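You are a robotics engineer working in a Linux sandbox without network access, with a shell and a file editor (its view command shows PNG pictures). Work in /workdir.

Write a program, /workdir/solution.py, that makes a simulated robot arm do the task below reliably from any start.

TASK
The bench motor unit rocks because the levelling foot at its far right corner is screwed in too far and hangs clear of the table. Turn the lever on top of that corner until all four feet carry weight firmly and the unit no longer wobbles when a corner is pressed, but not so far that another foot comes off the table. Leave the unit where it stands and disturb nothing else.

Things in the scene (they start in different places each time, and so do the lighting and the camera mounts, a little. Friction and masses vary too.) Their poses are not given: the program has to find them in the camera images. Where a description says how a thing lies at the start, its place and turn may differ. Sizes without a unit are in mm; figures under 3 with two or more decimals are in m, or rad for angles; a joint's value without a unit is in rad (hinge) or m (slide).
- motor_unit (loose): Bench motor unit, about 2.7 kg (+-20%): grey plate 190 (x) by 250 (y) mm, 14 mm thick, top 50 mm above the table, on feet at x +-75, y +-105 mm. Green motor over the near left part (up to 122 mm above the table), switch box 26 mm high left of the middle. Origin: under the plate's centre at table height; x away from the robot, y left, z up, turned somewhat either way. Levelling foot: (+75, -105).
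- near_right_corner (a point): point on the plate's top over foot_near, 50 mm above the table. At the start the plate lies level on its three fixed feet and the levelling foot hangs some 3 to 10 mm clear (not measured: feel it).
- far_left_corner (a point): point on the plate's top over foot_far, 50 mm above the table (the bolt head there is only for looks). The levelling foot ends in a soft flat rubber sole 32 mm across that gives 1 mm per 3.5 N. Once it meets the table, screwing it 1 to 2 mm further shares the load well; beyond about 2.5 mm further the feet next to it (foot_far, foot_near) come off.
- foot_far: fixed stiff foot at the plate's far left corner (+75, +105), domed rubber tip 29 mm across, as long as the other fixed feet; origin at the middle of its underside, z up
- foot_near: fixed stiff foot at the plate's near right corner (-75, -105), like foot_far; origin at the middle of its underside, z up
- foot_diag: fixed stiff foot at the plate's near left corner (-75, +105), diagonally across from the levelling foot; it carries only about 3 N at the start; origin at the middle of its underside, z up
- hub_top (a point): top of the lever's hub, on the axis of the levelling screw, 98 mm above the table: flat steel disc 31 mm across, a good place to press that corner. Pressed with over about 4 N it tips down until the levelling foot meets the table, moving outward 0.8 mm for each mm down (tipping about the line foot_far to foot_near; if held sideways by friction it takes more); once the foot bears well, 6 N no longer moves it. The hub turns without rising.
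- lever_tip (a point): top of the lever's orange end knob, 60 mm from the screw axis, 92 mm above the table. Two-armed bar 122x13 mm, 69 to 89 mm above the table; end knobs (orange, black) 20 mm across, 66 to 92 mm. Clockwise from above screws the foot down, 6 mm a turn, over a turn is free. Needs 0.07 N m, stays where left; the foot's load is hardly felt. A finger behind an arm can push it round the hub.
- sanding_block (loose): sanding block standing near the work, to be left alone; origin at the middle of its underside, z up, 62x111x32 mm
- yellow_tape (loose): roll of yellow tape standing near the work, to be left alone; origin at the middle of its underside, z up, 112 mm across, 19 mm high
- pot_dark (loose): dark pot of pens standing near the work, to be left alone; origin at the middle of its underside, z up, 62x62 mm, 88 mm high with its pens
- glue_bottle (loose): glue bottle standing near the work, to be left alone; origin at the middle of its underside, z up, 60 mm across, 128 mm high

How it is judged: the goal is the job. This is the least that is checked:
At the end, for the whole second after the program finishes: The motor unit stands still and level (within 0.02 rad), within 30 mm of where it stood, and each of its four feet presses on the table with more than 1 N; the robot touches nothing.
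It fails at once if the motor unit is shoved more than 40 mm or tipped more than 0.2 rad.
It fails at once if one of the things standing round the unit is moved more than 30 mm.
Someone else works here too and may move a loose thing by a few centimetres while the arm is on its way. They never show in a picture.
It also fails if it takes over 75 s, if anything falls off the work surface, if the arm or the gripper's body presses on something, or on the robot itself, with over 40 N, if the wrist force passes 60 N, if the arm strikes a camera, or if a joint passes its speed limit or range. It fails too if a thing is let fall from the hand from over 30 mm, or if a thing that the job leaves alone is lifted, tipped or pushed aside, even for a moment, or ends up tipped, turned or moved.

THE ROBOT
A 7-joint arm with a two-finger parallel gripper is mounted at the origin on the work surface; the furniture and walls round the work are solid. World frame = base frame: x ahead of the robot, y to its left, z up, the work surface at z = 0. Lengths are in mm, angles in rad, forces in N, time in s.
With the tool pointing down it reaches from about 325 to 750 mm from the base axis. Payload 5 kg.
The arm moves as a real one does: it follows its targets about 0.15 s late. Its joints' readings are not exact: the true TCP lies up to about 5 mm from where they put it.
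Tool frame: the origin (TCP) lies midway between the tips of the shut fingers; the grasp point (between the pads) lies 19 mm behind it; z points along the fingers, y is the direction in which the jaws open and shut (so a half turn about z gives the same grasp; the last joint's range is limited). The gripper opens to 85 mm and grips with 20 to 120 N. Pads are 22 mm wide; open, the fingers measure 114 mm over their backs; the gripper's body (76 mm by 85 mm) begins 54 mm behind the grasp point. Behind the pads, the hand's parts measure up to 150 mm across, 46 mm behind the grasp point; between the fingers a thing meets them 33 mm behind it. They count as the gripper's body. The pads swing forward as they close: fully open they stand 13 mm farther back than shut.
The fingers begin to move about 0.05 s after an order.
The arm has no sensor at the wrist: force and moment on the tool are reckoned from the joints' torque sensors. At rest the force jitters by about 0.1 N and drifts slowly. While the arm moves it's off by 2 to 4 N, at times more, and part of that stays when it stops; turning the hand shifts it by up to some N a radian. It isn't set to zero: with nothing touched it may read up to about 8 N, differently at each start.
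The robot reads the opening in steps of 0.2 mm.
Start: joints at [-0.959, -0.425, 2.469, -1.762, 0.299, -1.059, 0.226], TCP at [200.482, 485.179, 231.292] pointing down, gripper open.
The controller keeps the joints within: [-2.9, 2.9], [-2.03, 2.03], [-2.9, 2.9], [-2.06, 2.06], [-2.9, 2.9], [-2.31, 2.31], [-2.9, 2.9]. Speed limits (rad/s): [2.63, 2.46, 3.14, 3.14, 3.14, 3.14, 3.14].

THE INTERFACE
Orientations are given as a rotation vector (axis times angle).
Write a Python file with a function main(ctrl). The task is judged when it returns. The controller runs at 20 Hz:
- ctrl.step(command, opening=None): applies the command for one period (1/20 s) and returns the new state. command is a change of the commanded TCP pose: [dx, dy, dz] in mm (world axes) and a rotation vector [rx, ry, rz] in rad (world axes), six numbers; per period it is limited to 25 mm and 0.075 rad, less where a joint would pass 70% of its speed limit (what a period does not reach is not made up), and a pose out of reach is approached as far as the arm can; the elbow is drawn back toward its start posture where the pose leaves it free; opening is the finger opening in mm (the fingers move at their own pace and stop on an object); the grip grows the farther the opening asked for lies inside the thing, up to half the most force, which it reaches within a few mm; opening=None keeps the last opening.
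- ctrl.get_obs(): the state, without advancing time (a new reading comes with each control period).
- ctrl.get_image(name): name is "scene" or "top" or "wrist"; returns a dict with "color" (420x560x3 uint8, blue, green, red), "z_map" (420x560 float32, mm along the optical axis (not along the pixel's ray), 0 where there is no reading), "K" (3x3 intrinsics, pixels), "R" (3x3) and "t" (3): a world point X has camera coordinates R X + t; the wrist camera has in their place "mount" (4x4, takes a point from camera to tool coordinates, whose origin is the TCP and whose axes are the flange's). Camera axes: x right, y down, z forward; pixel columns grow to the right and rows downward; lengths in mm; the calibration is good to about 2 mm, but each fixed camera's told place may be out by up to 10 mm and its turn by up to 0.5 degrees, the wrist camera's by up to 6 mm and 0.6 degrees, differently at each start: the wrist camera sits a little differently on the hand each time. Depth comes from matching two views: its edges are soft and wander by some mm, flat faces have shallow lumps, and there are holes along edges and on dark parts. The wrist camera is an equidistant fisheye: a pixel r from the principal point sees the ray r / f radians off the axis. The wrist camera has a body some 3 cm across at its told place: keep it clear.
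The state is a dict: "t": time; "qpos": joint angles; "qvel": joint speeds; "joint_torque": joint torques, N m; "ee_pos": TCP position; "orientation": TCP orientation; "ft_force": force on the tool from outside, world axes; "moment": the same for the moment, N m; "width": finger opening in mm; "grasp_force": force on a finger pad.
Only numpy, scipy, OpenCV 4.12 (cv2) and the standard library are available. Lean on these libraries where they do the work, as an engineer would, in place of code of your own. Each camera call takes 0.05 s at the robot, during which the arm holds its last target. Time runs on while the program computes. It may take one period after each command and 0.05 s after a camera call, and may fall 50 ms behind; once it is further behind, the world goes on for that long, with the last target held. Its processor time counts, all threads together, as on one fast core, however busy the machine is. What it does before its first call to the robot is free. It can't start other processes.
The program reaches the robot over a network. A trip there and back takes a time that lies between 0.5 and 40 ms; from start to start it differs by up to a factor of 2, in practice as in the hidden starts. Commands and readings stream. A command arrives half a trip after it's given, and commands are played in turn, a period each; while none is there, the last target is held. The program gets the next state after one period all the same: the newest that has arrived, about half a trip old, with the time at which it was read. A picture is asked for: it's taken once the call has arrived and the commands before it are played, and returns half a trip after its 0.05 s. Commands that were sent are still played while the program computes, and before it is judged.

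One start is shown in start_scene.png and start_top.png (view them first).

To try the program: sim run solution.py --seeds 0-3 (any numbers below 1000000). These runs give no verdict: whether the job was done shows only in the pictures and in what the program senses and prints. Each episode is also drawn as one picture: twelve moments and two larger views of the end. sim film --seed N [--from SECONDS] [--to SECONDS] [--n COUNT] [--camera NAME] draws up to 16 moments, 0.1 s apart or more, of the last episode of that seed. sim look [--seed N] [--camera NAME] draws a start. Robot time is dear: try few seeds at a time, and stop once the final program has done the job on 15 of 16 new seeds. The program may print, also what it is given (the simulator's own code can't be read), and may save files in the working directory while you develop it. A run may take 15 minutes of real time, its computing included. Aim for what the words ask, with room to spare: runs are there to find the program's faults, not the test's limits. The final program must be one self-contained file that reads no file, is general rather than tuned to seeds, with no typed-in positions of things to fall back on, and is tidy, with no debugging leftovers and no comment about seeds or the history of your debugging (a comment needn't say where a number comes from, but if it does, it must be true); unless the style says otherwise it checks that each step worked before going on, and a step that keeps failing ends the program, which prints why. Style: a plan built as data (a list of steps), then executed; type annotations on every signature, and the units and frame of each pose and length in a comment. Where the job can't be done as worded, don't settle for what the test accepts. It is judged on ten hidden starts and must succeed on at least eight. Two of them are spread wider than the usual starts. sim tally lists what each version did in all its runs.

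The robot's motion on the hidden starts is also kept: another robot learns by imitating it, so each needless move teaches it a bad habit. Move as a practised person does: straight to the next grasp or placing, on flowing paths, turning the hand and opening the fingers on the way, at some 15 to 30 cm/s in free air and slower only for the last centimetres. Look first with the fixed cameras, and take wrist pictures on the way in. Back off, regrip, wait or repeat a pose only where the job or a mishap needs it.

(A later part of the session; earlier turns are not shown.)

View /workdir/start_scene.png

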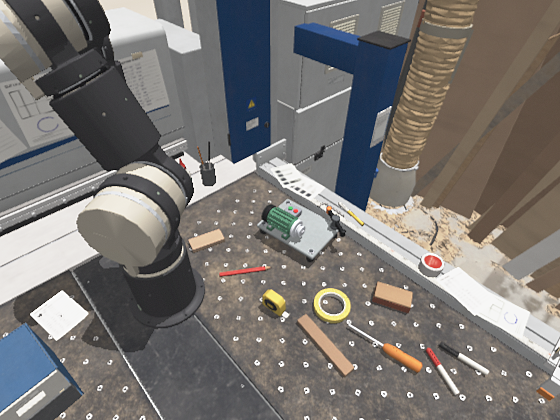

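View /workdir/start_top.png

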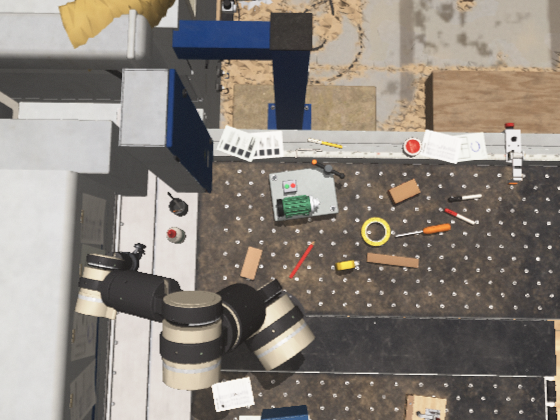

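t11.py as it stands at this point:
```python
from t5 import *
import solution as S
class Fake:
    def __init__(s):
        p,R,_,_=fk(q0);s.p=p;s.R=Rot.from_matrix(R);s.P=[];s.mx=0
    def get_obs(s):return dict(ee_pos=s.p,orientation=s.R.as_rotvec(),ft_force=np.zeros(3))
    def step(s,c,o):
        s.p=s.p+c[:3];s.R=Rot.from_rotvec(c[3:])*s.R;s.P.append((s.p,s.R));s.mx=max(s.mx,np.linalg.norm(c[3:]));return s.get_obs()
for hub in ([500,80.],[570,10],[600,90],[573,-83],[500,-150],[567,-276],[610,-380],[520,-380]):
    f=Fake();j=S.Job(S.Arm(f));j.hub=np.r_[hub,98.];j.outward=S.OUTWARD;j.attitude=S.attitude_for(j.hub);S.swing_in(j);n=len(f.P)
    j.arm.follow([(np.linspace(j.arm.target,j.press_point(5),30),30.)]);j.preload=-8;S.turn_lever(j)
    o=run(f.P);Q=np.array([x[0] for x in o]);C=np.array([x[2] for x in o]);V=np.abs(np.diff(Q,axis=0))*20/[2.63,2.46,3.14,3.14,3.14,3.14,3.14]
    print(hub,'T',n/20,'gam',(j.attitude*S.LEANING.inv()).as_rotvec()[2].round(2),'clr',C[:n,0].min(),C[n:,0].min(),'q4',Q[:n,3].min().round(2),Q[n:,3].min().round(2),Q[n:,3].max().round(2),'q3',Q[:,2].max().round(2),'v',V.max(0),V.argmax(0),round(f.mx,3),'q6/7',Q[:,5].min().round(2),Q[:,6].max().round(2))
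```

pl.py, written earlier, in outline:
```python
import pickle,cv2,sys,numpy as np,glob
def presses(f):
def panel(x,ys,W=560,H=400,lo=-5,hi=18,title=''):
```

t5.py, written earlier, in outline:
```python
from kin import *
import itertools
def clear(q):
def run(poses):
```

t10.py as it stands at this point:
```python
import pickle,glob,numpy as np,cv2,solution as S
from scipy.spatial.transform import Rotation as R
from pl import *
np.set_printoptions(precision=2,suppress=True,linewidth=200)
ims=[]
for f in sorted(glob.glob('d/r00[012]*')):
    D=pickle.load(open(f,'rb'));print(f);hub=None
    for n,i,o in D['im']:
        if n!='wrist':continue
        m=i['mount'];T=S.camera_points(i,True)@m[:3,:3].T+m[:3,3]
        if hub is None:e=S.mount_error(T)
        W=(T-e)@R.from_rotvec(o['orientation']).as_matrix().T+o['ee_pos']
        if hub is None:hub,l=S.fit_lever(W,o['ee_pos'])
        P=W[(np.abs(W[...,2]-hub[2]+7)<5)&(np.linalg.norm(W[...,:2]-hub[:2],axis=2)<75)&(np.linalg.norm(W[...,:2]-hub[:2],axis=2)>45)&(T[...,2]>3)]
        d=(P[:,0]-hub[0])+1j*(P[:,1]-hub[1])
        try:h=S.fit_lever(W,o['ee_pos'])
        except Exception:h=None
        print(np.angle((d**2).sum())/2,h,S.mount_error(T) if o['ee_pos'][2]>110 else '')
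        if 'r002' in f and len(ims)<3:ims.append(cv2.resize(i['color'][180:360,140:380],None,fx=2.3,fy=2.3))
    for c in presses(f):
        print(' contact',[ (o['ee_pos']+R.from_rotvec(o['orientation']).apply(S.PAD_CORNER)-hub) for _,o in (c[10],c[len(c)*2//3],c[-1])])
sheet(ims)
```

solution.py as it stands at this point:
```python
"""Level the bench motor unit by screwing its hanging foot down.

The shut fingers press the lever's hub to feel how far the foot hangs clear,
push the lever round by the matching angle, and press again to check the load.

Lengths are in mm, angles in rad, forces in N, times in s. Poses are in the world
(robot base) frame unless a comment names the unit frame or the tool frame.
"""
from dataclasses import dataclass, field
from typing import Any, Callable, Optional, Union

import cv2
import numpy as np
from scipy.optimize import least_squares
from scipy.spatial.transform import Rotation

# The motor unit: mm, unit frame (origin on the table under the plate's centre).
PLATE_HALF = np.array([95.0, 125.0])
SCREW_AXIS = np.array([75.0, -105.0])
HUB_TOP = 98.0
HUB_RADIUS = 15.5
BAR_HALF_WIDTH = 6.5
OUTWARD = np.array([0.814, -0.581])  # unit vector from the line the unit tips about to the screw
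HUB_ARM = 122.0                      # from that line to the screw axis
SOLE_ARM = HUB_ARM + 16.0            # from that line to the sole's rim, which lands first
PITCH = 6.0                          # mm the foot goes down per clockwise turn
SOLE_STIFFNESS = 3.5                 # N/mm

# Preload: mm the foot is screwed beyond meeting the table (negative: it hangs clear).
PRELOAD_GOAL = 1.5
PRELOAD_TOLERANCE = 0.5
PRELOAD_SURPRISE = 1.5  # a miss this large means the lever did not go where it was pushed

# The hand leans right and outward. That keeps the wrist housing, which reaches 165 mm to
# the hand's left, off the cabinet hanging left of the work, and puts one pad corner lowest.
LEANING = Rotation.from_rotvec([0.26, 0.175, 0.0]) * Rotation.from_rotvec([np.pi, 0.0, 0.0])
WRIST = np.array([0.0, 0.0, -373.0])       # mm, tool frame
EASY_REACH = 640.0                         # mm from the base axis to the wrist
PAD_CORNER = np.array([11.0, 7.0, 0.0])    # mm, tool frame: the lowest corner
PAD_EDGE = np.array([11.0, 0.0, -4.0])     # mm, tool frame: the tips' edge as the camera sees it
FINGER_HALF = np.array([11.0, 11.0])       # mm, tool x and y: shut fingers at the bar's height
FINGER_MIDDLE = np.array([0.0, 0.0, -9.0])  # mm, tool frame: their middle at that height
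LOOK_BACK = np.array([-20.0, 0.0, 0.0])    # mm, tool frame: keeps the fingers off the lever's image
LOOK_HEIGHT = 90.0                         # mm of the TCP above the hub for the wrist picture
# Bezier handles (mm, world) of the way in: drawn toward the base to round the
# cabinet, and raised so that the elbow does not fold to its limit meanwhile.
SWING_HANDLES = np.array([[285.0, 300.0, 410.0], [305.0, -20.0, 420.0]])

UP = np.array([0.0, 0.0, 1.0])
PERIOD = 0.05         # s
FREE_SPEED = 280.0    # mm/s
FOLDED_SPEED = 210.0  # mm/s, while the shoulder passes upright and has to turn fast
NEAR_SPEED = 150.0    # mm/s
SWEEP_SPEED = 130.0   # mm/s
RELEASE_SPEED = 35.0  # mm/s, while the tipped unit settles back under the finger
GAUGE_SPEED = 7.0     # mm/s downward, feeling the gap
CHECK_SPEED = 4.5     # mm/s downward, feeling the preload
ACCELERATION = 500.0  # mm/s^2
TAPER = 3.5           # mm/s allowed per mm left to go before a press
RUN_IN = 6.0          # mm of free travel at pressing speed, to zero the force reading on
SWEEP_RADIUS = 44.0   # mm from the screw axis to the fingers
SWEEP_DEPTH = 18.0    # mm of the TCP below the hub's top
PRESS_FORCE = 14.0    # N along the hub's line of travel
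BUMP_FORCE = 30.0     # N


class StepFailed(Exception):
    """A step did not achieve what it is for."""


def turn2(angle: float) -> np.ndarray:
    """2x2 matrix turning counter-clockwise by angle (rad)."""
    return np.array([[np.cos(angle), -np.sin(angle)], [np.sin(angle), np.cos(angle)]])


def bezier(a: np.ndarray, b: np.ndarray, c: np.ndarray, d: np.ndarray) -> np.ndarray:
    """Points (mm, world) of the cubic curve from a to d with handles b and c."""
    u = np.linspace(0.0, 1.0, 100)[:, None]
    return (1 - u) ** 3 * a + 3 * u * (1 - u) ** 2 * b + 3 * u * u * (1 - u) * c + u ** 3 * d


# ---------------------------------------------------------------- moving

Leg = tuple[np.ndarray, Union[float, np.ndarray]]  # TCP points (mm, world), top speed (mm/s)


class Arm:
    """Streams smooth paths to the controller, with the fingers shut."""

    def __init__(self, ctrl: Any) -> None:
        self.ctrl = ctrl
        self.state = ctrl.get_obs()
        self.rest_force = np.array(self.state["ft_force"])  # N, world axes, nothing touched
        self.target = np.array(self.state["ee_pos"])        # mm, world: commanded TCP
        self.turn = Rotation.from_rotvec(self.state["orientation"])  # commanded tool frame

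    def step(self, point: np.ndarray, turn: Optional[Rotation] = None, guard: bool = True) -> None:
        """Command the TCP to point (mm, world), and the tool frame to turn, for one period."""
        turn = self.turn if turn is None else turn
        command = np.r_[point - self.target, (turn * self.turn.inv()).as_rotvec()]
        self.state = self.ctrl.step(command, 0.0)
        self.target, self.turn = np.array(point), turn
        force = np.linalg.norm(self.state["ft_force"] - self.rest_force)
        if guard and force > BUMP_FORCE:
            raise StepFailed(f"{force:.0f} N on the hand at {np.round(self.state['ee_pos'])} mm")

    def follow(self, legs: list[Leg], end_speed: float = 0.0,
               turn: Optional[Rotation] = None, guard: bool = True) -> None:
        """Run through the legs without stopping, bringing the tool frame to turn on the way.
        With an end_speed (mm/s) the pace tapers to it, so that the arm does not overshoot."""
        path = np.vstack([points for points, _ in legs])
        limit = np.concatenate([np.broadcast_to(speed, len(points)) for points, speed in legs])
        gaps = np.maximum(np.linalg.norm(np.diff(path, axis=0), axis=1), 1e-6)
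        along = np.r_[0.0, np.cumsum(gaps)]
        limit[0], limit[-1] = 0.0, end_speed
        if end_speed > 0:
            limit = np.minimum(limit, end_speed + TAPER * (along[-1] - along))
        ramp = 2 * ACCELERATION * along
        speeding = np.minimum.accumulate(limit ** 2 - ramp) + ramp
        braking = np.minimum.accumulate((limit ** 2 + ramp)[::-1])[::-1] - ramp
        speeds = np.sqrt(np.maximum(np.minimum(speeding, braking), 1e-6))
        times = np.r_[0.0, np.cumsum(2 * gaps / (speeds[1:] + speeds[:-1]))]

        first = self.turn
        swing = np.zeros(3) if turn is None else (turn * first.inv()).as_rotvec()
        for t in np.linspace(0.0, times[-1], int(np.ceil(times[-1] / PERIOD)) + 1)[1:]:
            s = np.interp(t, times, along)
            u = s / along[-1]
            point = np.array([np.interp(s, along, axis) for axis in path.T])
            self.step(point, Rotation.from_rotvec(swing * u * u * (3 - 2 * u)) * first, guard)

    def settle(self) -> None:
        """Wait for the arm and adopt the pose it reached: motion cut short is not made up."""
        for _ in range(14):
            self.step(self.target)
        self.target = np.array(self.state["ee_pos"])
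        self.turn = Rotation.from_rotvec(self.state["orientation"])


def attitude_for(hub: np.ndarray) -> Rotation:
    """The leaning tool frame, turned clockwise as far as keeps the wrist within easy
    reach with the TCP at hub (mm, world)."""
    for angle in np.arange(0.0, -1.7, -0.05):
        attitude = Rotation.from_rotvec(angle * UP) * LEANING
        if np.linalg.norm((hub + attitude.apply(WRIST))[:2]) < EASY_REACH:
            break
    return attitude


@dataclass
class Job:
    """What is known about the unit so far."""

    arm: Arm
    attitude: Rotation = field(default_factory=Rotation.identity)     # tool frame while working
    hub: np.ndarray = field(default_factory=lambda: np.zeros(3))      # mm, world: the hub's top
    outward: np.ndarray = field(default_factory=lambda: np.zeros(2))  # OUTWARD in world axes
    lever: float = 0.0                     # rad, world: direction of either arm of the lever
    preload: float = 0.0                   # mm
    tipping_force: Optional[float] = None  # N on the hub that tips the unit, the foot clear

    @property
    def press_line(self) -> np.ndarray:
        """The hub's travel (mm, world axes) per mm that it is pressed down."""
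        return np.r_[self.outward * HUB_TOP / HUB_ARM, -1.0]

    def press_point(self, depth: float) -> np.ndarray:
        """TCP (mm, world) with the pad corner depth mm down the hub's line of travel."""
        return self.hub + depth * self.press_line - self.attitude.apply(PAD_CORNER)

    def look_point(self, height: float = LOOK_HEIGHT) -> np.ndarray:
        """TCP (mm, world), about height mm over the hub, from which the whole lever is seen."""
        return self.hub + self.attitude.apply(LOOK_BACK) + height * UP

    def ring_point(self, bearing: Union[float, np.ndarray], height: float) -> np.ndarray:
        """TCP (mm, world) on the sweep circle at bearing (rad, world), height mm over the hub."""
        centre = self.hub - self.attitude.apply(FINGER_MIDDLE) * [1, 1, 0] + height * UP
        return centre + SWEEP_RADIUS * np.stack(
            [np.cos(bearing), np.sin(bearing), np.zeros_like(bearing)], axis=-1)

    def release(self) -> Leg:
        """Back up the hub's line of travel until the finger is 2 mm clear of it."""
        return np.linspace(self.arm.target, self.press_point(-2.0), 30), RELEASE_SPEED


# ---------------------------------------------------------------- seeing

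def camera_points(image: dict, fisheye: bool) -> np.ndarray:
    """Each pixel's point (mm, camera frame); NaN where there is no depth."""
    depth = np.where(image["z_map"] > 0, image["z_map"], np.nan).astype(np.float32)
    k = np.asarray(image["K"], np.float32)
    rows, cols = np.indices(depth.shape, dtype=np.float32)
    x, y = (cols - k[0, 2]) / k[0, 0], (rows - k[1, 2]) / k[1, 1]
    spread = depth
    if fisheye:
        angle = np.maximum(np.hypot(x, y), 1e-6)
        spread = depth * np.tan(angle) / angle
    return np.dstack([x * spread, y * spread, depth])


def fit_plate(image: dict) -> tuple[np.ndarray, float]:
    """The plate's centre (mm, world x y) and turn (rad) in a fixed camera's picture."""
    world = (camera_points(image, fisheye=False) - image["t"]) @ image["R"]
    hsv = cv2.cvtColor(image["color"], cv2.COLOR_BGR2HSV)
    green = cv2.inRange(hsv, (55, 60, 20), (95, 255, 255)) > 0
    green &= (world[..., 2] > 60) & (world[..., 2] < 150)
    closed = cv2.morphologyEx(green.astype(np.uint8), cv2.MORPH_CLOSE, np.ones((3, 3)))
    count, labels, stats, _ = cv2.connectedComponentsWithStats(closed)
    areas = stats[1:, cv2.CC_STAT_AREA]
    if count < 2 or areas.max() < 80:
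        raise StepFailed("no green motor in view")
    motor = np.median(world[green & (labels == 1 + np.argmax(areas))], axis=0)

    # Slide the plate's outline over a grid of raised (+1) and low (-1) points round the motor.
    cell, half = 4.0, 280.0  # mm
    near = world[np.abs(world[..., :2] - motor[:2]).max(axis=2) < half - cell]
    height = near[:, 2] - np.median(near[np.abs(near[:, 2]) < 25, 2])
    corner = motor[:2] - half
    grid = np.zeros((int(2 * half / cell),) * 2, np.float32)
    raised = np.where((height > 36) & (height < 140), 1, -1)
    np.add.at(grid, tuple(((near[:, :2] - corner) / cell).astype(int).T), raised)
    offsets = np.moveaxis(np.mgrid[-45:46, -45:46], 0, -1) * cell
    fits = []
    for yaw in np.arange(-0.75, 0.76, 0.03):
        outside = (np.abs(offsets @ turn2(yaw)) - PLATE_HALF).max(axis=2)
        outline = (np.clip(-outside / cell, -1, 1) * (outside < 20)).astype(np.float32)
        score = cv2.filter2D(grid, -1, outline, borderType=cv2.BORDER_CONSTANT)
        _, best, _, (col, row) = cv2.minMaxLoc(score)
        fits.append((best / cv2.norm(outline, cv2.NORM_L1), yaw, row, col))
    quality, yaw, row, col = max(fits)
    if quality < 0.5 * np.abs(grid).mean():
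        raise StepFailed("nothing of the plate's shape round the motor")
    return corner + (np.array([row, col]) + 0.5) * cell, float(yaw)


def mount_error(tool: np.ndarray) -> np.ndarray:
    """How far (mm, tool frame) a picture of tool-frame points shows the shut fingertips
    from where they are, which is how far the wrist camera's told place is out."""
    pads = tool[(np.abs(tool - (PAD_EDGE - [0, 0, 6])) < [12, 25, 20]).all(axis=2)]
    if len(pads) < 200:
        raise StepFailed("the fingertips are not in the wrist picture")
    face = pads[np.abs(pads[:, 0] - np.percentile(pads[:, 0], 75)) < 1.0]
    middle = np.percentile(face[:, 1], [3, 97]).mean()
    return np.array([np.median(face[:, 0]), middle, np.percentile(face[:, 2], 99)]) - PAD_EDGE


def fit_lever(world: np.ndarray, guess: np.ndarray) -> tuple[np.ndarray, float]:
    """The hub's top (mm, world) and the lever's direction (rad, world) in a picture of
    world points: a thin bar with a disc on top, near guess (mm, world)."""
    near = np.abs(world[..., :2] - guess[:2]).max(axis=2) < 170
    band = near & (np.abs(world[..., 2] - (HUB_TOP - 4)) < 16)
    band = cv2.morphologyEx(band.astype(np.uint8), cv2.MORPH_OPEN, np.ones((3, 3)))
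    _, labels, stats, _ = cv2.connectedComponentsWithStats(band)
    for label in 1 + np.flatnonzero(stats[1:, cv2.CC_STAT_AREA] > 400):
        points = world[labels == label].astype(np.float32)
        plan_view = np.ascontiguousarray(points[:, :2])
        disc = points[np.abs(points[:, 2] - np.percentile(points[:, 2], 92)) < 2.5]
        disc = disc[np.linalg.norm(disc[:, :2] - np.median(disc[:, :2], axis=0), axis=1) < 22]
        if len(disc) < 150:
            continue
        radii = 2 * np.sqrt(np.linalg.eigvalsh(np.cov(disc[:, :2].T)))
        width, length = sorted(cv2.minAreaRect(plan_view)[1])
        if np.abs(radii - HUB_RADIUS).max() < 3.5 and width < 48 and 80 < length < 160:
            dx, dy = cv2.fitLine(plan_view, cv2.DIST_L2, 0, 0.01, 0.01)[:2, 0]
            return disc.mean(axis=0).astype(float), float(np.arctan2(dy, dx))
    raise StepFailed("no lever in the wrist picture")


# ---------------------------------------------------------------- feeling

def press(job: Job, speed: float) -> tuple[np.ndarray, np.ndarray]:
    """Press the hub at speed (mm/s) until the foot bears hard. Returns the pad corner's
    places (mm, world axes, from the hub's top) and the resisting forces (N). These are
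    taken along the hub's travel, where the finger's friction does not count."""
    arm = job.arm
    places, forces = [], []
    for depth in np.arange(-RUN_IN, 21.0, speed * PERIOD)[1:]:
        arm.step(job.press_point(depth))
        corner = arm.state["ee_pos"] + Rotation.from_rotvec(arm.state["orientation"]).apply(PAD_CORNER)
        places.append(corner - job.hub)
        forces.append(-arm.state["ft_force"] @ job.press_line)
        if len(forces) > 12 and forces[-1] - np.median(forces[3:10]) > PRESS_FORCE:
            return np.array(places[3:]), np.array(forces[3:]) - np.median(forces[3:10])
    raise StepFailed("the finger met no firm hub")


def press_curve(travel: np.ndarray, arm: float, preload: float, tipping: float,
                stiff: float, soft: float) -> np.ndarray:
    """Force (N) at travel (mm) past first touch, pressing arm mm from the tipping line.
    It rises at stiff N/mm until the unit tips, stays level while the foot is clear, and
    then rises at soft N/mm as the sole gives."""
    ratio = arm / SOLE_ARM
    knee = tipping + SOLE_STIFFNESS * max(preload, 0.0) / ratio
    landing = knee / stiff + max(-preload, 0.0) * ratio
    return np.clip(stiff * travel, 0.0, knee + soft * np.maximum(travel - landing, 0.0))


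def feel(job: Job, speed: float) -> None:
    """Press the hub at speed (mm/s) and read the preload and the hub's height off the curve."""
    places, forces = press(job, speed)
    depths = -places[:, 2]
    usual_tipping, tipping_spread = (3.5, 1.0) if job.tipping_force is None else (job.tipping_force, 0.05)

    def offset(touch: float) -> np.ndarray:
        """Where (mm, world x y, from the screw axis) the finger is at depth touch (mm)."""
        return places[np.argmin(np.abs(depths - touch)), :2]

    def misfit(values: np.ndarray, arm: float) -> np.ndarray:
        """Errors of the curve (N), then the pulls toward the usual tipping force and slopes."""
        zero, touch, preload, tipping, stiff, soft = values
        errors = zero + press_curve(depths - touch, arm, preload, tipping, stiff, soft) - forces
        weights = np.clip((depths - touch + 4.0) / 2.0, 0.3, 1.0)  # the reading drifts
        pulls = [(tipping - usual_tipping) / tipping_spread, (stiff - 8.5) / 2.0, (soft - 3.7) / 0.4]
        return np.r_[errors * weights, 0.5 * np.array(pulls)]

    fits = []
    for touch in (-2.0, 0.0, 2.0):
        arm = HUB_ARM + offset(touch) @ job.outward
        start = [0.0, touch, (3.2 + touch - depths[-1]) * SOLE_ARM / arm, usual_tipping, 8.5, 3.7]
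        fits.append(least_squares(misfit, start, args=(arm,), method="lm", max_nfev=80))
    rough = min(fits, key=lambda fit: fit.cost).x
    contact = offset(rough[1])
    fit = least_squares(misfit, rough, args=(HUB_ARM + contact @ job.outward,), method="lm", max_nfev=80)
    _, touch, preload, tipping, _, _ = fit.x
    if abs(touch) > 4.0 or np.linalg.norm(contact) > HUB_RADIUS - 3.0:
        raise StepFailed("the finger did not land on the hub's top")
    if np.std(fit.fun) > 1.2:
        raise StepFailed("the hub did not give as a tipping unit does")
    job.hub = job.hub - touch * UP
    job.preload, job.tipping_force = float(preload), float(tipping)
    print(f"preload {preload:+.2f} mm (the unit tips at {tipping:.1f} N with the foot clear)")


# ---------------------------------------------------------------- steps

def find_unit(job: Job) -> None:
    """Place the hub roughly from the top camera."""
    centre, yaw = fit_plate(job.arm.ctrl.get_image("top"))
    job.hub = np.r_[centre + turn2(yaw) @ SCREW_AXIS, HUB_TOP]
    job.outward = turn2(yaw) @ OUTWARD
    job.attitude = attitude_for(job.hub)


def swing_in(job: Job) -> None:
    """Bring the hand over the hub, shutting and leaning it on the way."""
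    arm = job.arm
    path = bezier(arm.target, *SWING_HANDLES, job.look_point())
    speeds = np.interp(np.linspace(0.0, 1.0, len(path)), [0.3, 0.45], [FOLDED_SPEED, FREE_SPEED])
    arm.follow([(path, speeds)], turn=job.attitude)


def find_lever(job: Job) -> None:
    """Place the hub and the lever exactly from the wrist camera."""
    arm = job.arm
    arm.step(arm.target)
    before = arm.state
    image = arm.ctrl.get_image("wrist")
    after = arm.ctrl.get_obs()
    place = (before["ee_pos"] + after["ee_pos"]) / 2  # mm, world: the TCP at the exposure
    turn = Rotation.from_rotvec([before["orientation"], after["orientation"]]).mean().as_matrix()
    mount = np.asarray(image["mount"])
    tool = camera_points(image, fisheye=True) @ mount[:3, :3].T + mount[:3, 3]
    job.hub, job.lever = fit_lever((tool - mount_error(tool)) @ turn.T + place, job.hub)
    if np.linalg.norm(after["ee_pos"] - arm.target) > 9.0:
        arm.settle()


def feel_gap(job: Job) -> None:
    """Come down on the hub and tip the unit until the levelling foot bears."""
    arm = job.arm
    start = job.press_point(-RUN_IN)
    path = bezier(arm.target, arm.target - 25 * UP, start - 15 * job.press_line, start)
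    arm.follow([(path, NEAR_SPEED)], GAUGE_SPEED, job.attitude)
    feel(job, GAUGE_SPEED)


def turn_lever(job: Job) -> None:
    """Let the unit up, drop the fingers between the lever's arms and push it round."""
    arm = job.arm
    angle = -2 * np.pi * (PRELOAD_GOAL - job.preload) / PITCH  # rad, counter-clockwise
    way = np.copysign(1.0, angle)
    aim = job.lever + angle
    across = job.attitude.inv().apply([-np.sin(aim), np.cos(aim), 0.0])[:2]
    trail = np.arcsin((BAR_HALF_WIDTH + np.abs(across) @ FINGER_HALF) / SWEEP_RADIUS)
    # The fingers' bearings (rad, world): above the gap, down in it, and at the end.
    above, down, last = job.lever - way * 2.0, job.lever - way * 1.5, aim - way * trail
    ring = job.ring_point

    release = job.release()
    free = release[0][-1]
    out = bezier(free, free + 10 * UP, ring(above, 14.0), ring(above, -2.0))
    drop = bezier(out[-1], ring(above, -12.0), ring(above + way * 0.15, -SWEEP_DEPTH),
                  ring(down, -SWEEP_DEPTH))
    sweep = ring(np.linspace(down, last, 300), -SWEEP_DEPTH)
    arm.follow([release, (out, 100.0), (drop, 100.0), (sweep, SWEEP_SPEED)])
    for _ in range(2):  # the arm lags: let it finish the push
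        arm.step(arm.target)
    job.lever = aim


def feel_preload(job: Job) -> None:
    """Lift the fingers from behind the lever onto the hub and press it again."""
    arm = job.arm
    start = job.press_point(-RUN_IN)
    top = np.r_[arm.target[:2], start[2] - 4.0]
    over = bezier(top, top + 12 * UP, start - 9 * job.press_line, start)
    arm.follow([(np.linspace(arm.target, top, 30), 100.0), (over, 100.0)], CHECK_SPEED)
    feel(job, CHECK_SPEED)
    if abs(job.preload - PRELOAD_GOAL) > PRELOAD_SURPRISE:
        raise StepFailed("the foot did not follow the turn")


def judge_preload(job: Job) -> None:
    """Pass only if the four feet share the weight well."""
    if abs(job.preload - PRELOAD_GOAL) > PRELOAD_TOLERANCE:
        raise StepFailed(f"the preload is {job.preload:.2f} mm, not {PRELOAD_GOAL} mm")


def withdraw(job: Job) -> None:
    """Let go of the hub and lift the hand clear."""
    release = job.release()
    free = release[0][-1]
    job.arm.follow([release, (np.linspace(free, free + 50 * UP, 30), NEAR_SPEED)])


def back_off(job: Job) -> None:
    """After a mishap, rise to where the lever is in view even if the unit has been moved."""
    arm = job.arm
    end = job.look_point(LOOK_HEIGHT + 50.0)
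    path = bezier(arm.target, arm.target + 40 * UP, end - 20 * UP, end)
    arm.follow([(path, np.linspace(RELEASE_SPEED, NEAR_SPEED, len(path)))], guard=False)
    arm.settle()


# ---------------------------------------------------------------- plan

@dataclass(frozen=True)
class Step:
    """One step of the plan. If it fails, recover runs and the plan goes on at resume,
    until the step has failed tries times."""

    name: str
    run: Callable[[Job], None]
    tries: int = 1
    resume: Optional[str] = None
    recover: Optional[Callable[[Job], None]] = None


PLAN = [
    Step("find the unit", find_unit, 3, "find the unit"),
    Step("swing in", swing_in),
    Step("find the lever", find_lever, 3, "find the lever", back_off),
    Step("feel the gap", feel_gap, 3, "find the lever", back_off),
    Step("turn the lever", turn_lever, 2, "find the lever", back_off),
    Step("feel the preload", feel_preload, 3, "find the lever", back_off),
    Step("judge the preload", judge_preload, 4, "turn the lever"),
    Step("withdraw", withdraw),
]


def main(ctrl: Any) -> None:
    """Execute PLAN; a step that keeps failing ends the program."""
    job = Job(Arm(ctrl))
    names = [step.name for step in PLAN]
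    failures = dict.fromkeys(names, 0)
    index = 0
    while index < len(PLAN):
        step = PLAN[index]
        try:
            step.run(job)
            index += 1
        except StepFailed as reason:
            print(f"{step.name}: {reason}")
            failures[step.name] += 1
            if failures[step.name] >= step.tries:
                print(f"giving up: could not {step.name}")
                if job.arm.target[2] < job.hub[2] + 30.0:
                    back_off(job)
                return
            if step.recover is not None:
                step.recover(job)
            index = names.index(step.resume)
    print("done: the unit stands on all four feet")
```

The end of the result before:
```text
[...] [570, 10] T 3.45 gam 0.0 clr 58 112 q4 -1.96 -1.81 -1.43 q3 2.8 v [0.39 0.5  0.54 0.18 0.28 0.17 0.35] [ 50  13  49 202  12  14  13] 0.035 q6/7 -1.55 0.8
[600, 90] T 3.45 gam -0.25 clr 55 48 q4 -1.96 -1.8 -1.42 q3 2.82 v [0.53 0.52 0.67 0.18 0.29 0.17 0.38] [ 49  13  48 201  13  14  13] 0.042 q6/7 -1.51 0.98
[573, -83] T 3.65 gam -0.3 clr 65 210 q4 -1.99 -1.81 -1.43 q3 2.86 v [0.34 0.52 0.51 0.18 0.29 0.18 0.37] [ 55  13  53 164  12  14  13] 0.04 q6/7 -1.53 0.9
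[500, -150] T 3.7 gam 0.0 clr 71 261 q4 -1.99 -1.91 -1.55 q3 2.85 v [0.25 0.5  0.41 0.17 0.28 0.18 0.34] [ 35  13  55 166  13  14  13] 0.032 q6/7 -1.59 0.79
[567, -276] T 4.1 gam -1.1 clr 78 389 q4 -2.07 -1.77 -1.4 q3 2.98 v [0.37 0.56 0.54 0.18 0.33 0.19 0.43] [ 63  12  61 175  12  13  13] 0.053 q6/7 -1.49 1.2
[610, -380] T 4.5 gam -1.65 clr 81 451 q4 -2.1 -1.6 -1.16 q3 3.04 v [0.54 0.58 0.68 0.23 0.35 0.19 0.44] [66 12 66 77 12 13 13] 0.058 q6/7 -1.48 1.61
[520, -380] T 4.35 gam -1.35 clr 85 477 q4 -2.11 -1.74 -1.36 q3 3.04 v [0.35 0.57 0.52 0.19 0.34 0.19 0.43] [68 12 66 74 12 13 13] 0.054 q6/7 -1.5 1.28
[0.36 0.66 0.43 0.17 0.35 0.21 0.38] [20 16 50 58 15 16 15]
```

```bash
cd /workdir; python3 - <<'E'
s=open('solution.py').read()
s=s.replace('''               turn: Optional[Rotation] = None, guard: bool = True) -> None:
        """Run through the legs without stopping, bringing the tool frame to turn on the way.
        With an end_speed (mm/s) the pace tapers to it, so that the arm does not overshoot."""''','''               turning: Optional[Callable[[float], Rotation]] = None, guard: bool = True) -> None:
        """Run through the legs without stopping; turning gives the tool frame at each share of
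        the way. With an end_speed (mm/s) the pace tapers to it, or the arm would overshoot."""''')
s=s.replace('''
        first = self.turn
        swing = np.zeros(3) if turn is None else (turn * first.inv()).as_rotvec()
''','').replace('''            u = s / along[-1]
''','').replace("self.step(point, Rotation.from_rotvec(swing * u * u * (3 - 2 * u)) * first, guard)","self.step(point, None if turning is None else turning(s / along[-1]), guard)")
s=s.replace('''    arm.follow([(path, speeds)], turn=job.attitude)
''','''    first = arm.turn
    lean = (LEANING * first.inv()).as_rotvec()
    swivel = (job.attitude * LEANING.inv()).as_rotvec()

    def turning(share: float) -> Rotation:
        """Lean all the way in, but swivel only once the arm is unfolding again."""
        early, late = ease(share), ease((share - 0.3) / 0.7)
        return Rotation.from_rotvec(swivel * late) * Rotation.from_rotvec(lean * early) * first

    arm.follow([(path, speeds)], turning=turning)
''').replace("GAUGE_SPEED, job.attitude)","GAUGE_SPEED)").replace('''def bezier(''','''def ease(share: float) -> float:
    """Go from 0 to 1 as share does, starting and ending gently."""
    u = min(max(share, 0.0), 1.0)
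    return u * u * (3.0 - 2.0 * u)


def bezier(''')
s=s.replace("np.arange(0.0, -1.7, -0.05)","np.arange(0.0, -1.45, -0.05)").replace("EASY_REACH = 640.0","EASY_REACH = 655.0")
open('solution.py','w').write(s)
E
python3 t11.py
cat > t12.py <<'E'
import pickle,glob,sys,time,numpy as np,solution as S
from scipy.spatial.transform import Rotation as R
from pl import *
for f in sorted(glob.glob('d/r00[012]*')):
    D=pickle.load(open(f,'rb'));n,i,o=D['im'][1];m=i['mount'];T=S.camera_points(i,True)@m[:3,:3].T+m[:3,3]
    j=S.Job(None);j.hub,_=S.fit_lever((T-S.mount_error(T))@R.from_rotvec(o['orientation']).as_matrix().T+o['ee_pos'],o['ee_pos']);j.outward=S.turn2(S.fit_plate(D['im'][0][1])[1])@S.OUTWARD;print(f,j.hub)
    for c in presses(f)[:7]:
        P=np.array([o['ee_pos']+R.from_rotvec(o['orientation']).apply(S.PAD_CORNER)-j.hub for _,o in c]);F=np.array([-o['ft_force']@j.press_line for _,o in c]);F-=np.median(F[3:10]);k=np.argmax(F>14) or len(F)
        S.press=lambda a,b:(P[3:k+1],F[3:k+1]);t=time.time()
        try:S.feel(j,0)
        except S.StepFailed as e:print(e)
        print('   ',j.hub[2],round(time.time()-t,3))
E
python3 t12.py
```

```text
[500, 80.0] T 3.2 gam 0.0 clr 61 52 q4 -1.98 -2.09 -1.76 q3 2.81 v [0.46 0.51 0.58 0.15 0.28 0.17 0.36] [ 49  13  48 196  13  14  13] 0.038 q6/7 -1.53 0.87
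[570, 10] T 3.45 gam 0.0 clr 58 112 q4 -1.96 -1.81 -1.43 q3 2.8 v [0.39 0.5  0.54 0.18 0.28 0.17 0.35] [ 50  13  49 202  12  14  13] 0.035 q6/7 -1.55 0.8
[600, 90] T 3.45 gam -0.1 clr 51 43 q4 -1.95 -1.75 -1.34 q3 2.79 v [0.49 0.5  0.64 0.19 0.27 0.17 0.34] [ 48  13  47 201  13  14  13] 0.038 q6/7 -1.54 0.85
[573, -83] T 3.65 gam -0.1 clr 62 202 q4 -1.97 -1.76 -1.35 q3 2.82 v [0.31 0.5  0.48 0.19 0.27 0.18 0.34] [ 54  13  51 164  13  14  13] 0.036 q6/7 -1.57 0.78
[500, -150] T 3.7 gam 0.0 clr 71 261 q4 -1.99 -1.91 -1.55 q3 2.85 v [0.25 0.5  0.41 0.17 0.28 0.18 0.34] [ 35  13  55 166  13  14  13] 0.032 q6/7 -1.59 0.79
[567, -276] T 4.1 gam -0.95 clr 71 396 q4 -1.99 -1.72 -1.32 q3 2.86 v [0.27 0.5  0.46 0.19 0.28 0.18 0.33] [ 61  13  59 175  12  14  13] 0.057 q6/7 -1.58 1.03
[610, -380] T 4.5 gam -1.4 clr 71 473 q4 -1.99 -1.5 -1.0 q3 2.86 v [0.25 0.49 0.45 0.23 0.28 0.18 0.32] [ 38  13  61 185  12  14  13] 0.064 q6/7 -1.6 1.31
[520, -380] T 4.35 gam -1.25 clr 78 484 q4 -2.01 -1.71 -1.31 q3 2.89 v [0.27 0.5  0.43 0.19 0.28 0.18 0.32] [ 39  13  64 182  12  14  13] 0.062 q6/7 -1.6 1.14
d/r000_645.pkl [572.13586426   3.61156225  98.0146637 ]
preload -6.76 mm (the unit tips at 3.7 N with the foot clear)
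    98.75491864747455 0.016
preload +1.31 mm (the unit tips at 3.7 N with the foot clear)
    99.14382669184695 0.007
d/r001_2260.pkl [ 568.16027832 -277.13955688   99.20875549]
preload -2.77 mm (the unit tips at 2.7 N with the foot clear)
    99.15943878731133 0.009
preload +1.52 mm (the unit tips at 2.7 N with the foot clear)
    99.59067386789621 0.007
d/r002_15105.pkl [573.44580078 -84.02404022  97.7365799 ]
preload -7.12 mm (the unit tips at 4.7 N with the foot clear)
    98.75268677041282 0.008
preload -1.78 mm (the unit tips at 4.6 N with the foot clear)
    99.28302288651997 0.015
preload -1.75 mm (the unit tips at 4.6 N with the foot clear)
    101.30650260200704 0.009
preload +0.71 mm (the unit tips at 4.6 N with the foot clear)
    99.13042965809065 0.007
preload +1.64 mm (the unit tips at 4.6 N with the foot clear)
    99.32843593987849 0.006
preload +2.30 mm (the unit tips at 4.6 N with the foot clear)
    99.60829548417564 0.007
preload +2.75 mm (the unit tips at 4.6 N with the foot clear)
    99.56327495642331 0.006
```

```bash
cd /workdir; python3 - <<'E'
s=open('solution.py').read()
a=s.index('def feel(job');b=s.index('# ---------------------------------------------------------------- steps')
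s=s[:a]+'''def feel(job: Job, speed: float) -> None:
    """Press the hub at speed (mm/s) and read the preload and the hub's height off the curve."""
    places, forces = press(job, speed)
    depths = -places[:, 2]
    # Likely value and spread of the depth of first touch (mm), the tipping force (N), the two
    # slopes and the reading's drift (N/mm). An earlier press pins down the first two.
    known = job.tipping_force is not None
    likely, spread = np.transpose([(-0.3, 0.3) if known else (0.0, 3.0),
                                   (job.tipping_force, 0.05) if known else (3.4, 0.6),
                                   (8.5, 2.0), (3.7, 0.4), (0.0, 0.12)])

    def contact(touch: float) -> np.ndarray:
        """Where (mm, world x y, from the screw axis) the finger is at depth touch (mm)."""
        return np.array([np.interp(touch, np.maximum.accumulate(depths), axis) for axis in places.T[:2]])

    def misfit(values: np.ndarray) -> np.ndarray:
        """The curve's errors (N), then the pulls toward the likely values."""
        zero, preload, touch, tipping, stiff, soft, drift = values
        travel = depths - touch
        curve = press_curve(travel, HUB_ARM + contact(touch) @ job.outward, preload, tipping, stiff, soft)
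        return np.r_[zero + drift * travel + curve - forces, 0.6 * (values[2:] - likely) / spread]

    starts = [np.r_[0.0, 3.6 + 1.15 * (touch - depths[-1]), touch, likely[1:]] for touch in range(-3, 4)]
    fit = min((least_squares(misfit, start, method="lm") for start in starts), key=lambda f: f.cost)
    preload, touch, tipping = fit.x[1:4]
    if abs(touch) > 4.0 or np.linalg.norm(contact(touch)) > HUB_RADIUS - 3.0:
        raise StepFailed("the finger did not land on the hub's top")
    if np.std(fit.fun) > 1.2:
        raise StepFailed("the hub did not give as a tipping unit does")
    job.hub = job.hub - touch * UP
    job.preload, job.tipping_force = float(preload), float(tipping)
    print(f"preload {preload:+.2f} mm (the unit tips at {tipping:.1f} N with the foot clear)")


'''+s[b:]
open('solution.py','w').write(s)
E
python3 t12.py; cat solution.py wrap.txt > dev.py; sim run dev.py --seeds 4-7
```

```text
d/r000_645.pkl [572.13586426   3.61156225  98.0146637 ]
preload -7.03 mm (the unit tips at 2.9 N with the foot clear)
    98.58967006418047 0.041
preload +1.46 mm (the unit tips at 2.9 N with the foot clear)
    99.13115867665915 0.027
d/r001_2260.pkl [ 568.16027832 -277.13955688   99.20875549]
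preload -2.87 mm (the unit tips at 2.4 N with the foot clear)
    99.13809002688286 0.02
preload +1.87 mm (the unit tips at 2.4 N with the foot clear)
    99.96132350393847 0.021
d/r002_15105.pkl [573.44580078 -84.02404022  97.7365799 ]
preload -7.70 mm (the unit tips at 3.3 N with the foot clear)
    98.69946583682102 0.017
preload -1.93 mm (the unit tips at 3.3 N with the foot clear)
    99.0458346803526 0.038
preload -0.31 mm (the unit tips at 3.3 N with the foot clear)
    99.07691309193414 0.029
preload +1.03 mm (the unit tips at 3.3 N with the foot clear)
    99.13896632449566 0.027
preload +1.96 mm (the unit tips at 3.3 N with the foot clear)
    99.33357798295039 0.025
preload +2.61 mm (the unit tips at 3.3 N with the foot clear)
    99.6080544237039 0.023
preload +2.88 mm (the unit tips at 3.3 N with the foot clear)
    99.57227843063036 0.04
seed 4: ran (17.69 s, 0.12 s of it while the program computed)
  peaks (forces smoothed over 0.04 s; joint_speed as a share of its limit): {'wrist_N': 14.24, 'joint_speed': 0.54}
  printed:
    preload -4.72 mm (the unit tips at 3.8 N with the foot clear)
    preload +1.22 mm (the unit tips at 3.8 N with the foot clear)
    done: the unit stands on all four feet
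    /workdir/d/r004_47064.pkl
seed 5: ran (19.09 s, 0.12 s of it while the program computed)
  peaks (forces smoothed over 0.04 s; joint_speed as a share of its limit): {'wrist_N': 13.32, 'joint_speed': 0.54}
  printed:
    preload -8.37 mm (the unit tips at 3.7 N with the foot clear)
    preload +1.66 mm (the unit tips at 3.7 N with the foot clear)
    done: the unit stands on all four feet
    /workdir/d/r006_336.pkl
seed 6: ran (16.1 s, 0.12 s of it while the program computed)
  peaks (forces smoothed over 0.04 s; joint_speed as a share of its limit): {'wrist_N': 13.22, 'joint_speed': 0.54}
  printed:
    preload -2.28 mm (the unit tips at 3.0 N with the foot clear)
    preload +1.56 mm (the unit tips at 3.0 N with the foot clear)
    done: the unit stands on all four feet
    /workdir/d/r003_7254.pkl
seed 7: ran (18.07 s, 0.12 s of it while the program computed)
  peaks (forces smoothed over 0.04 s; joint_speed as a share of its limit): {'wrist_N': 12.85, 'joint_speed': 0.54}
  printed:
    preload -6.47 mm (the unit tips at 4.6 N with the foot clear)
    preload +1.77 mm (the unit tips at 4.6 N with the foot clear)
    done: the unit stands on all four feet
    /workdir/d/r005_9636.pkl
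seed 4 drawn, picture: /workdir/pics/film_9_4.png
seed 5 drawn, picture: /workdir/pics/film_9_5.png
seed 6 drawn, picture: /workdir/pics/film_9_6.png
seed 7 drawn, picture: /workdir/pics/film_9_7.png
4 run
```

```bash
cd /workdir; python3 pl.py d/r00[3-6]*; cp pics/z.png pics/z1.png; cat > t13.py <<'E'
import pickle,glob,sys,numpy as np,solution as S
from scipy.spatial.transform import Rotation as R
from pl import *
from t5 import clear
np.set_printoptions(precision=2,suppress=True,linewidth=200)
for f in sys.argv[1:]:
    D=pickle.load(open(f,'rb'));L=D['log'];res=[]
    for n,i,o in D['im']:
        if n!='wrist':continue
        m=i['mount'];T=S.camera_points(i,True)@m[:3,:3].T+m[:3,3];e=S.mount_error(T)
        try:res.append(S.fit_lever((T-e)@R.from_rotvec(o['orientation']).as_matrix().T+o['ee_pos'],o['ee_pos']))
        except Exception as x:print(x)
    c0,y0=S.fit_plate(D['im'][0][1]);c1,y1=S.fit_plate(D['im'][-1][1]) if 0 else (c0,y0)
    hub=res[0][0];Q=np.array([o['qpos'] for *_,o in L])
    sw=np.array([o['ee_pos']-hub for t,_,o in L if t[1]=='turn_lever']);sf=np.array([o['ft_force']-L[0][2]['ft_force'] for t,_,o in L if t[1]=='turn_lever'])[12:]
    print(f,'mount',e,'hub',hub,'top-wrist',c0+S.turn2(y0)@S.SCREW_AXIS-hub[:2],'yaw %.2f'%y0,'end hub',res[-1][0]-hub,'dlever(mod 3mm) %.2f'%((res[0][1]-res[-1][1])%np.pi/np.pi*3))
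    print('   q4',Q[:,3].min().round(2),Q[:,3].max().round(2),'q3',Q[:,2].max().round(2),'clr',min(clear(q)[0] for q in Q[::2]),'sweep z',sw[25:,2].min().round(1),sw[25:,2].max().round(1),'F',np.linalg.norm(sf,axis=1).max().round(1),'cmd-ee',[c[len(c)//2][0]-c[len(c)//2][1]['ee_pos'] for c in presses(f)])
E
python3 t13.py d/r00[3-6]*
```

View /workdir/pics/z1.png

View /workdir/pics/film_9_6.png

```text
d/r003_7254.pkl mount [-1.22  1.5  -6.45] hub [ 568.45 -207.34   97.93] top-wrist [ 2.27 -2.73] yaw -0.12 end hub [-1.57  2.97  3.15] dlever(mod 3mm) 0.70
   q4 -2.0 -1.39 q3 2.81 clr 67 sweep z -20.1 -15.4 F 16.1 cmd-ee [array([ 0.6 , -0.86, -1.25]), array([ 0.36, -0.58, -0.84])]
d/r004_47064.pkl mount [-0.02 -0.35  2.4 ] hub [591.78 -43.62  98.9 ] top-wrist [-10.85  45.74] yaw -0.06 end hub [-2.41  1.19  3.19] dlever(mod 3mm) 0.22
   q4 -1.97 -1.27 q3 2.77 clr 57 sweep z -20.2 -7.9 F 8.2 cmd-ee [array([ 0.89, -1.12, -1.33]), array([ 0.22, -0.92, -1.04])]
d/r005_9636.pkl mount [-1.46 -2.22 -2.6 ] hub [569.57 -63.03  98.05] top-wrist [ 7.73 67.27] yaw -0.06 end hub [-2.16  1.08  4.21] dlever(mod 3mm) 1.95
   q4 -1.97 -1.36 q3 2.77 clr 57 sweep z -19.6 -15.2 F 9.1 cmd-ee [array([ 0.91, -1.19, -1.37]), array([ 0.24, -0.72, -1.04])]
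d/r006_336.pkl mount [ 3.28  1.28 -0.07] hub [551.27 -78.44  97.8 ] top-wrist [-4.24  3.17] yaw -0.09 end hub [-1.42  2.5   3.58] dlever(mod 3mm) 0.85
   q4 -1.98 -1.43 q3 2.79 clr 64 sweep z -18.8 -2.6 F 10.7 cmd-ee [array([ 0.75, -1.05, -1.28]), array([ 0.37, -0.57, -0.84])]
```

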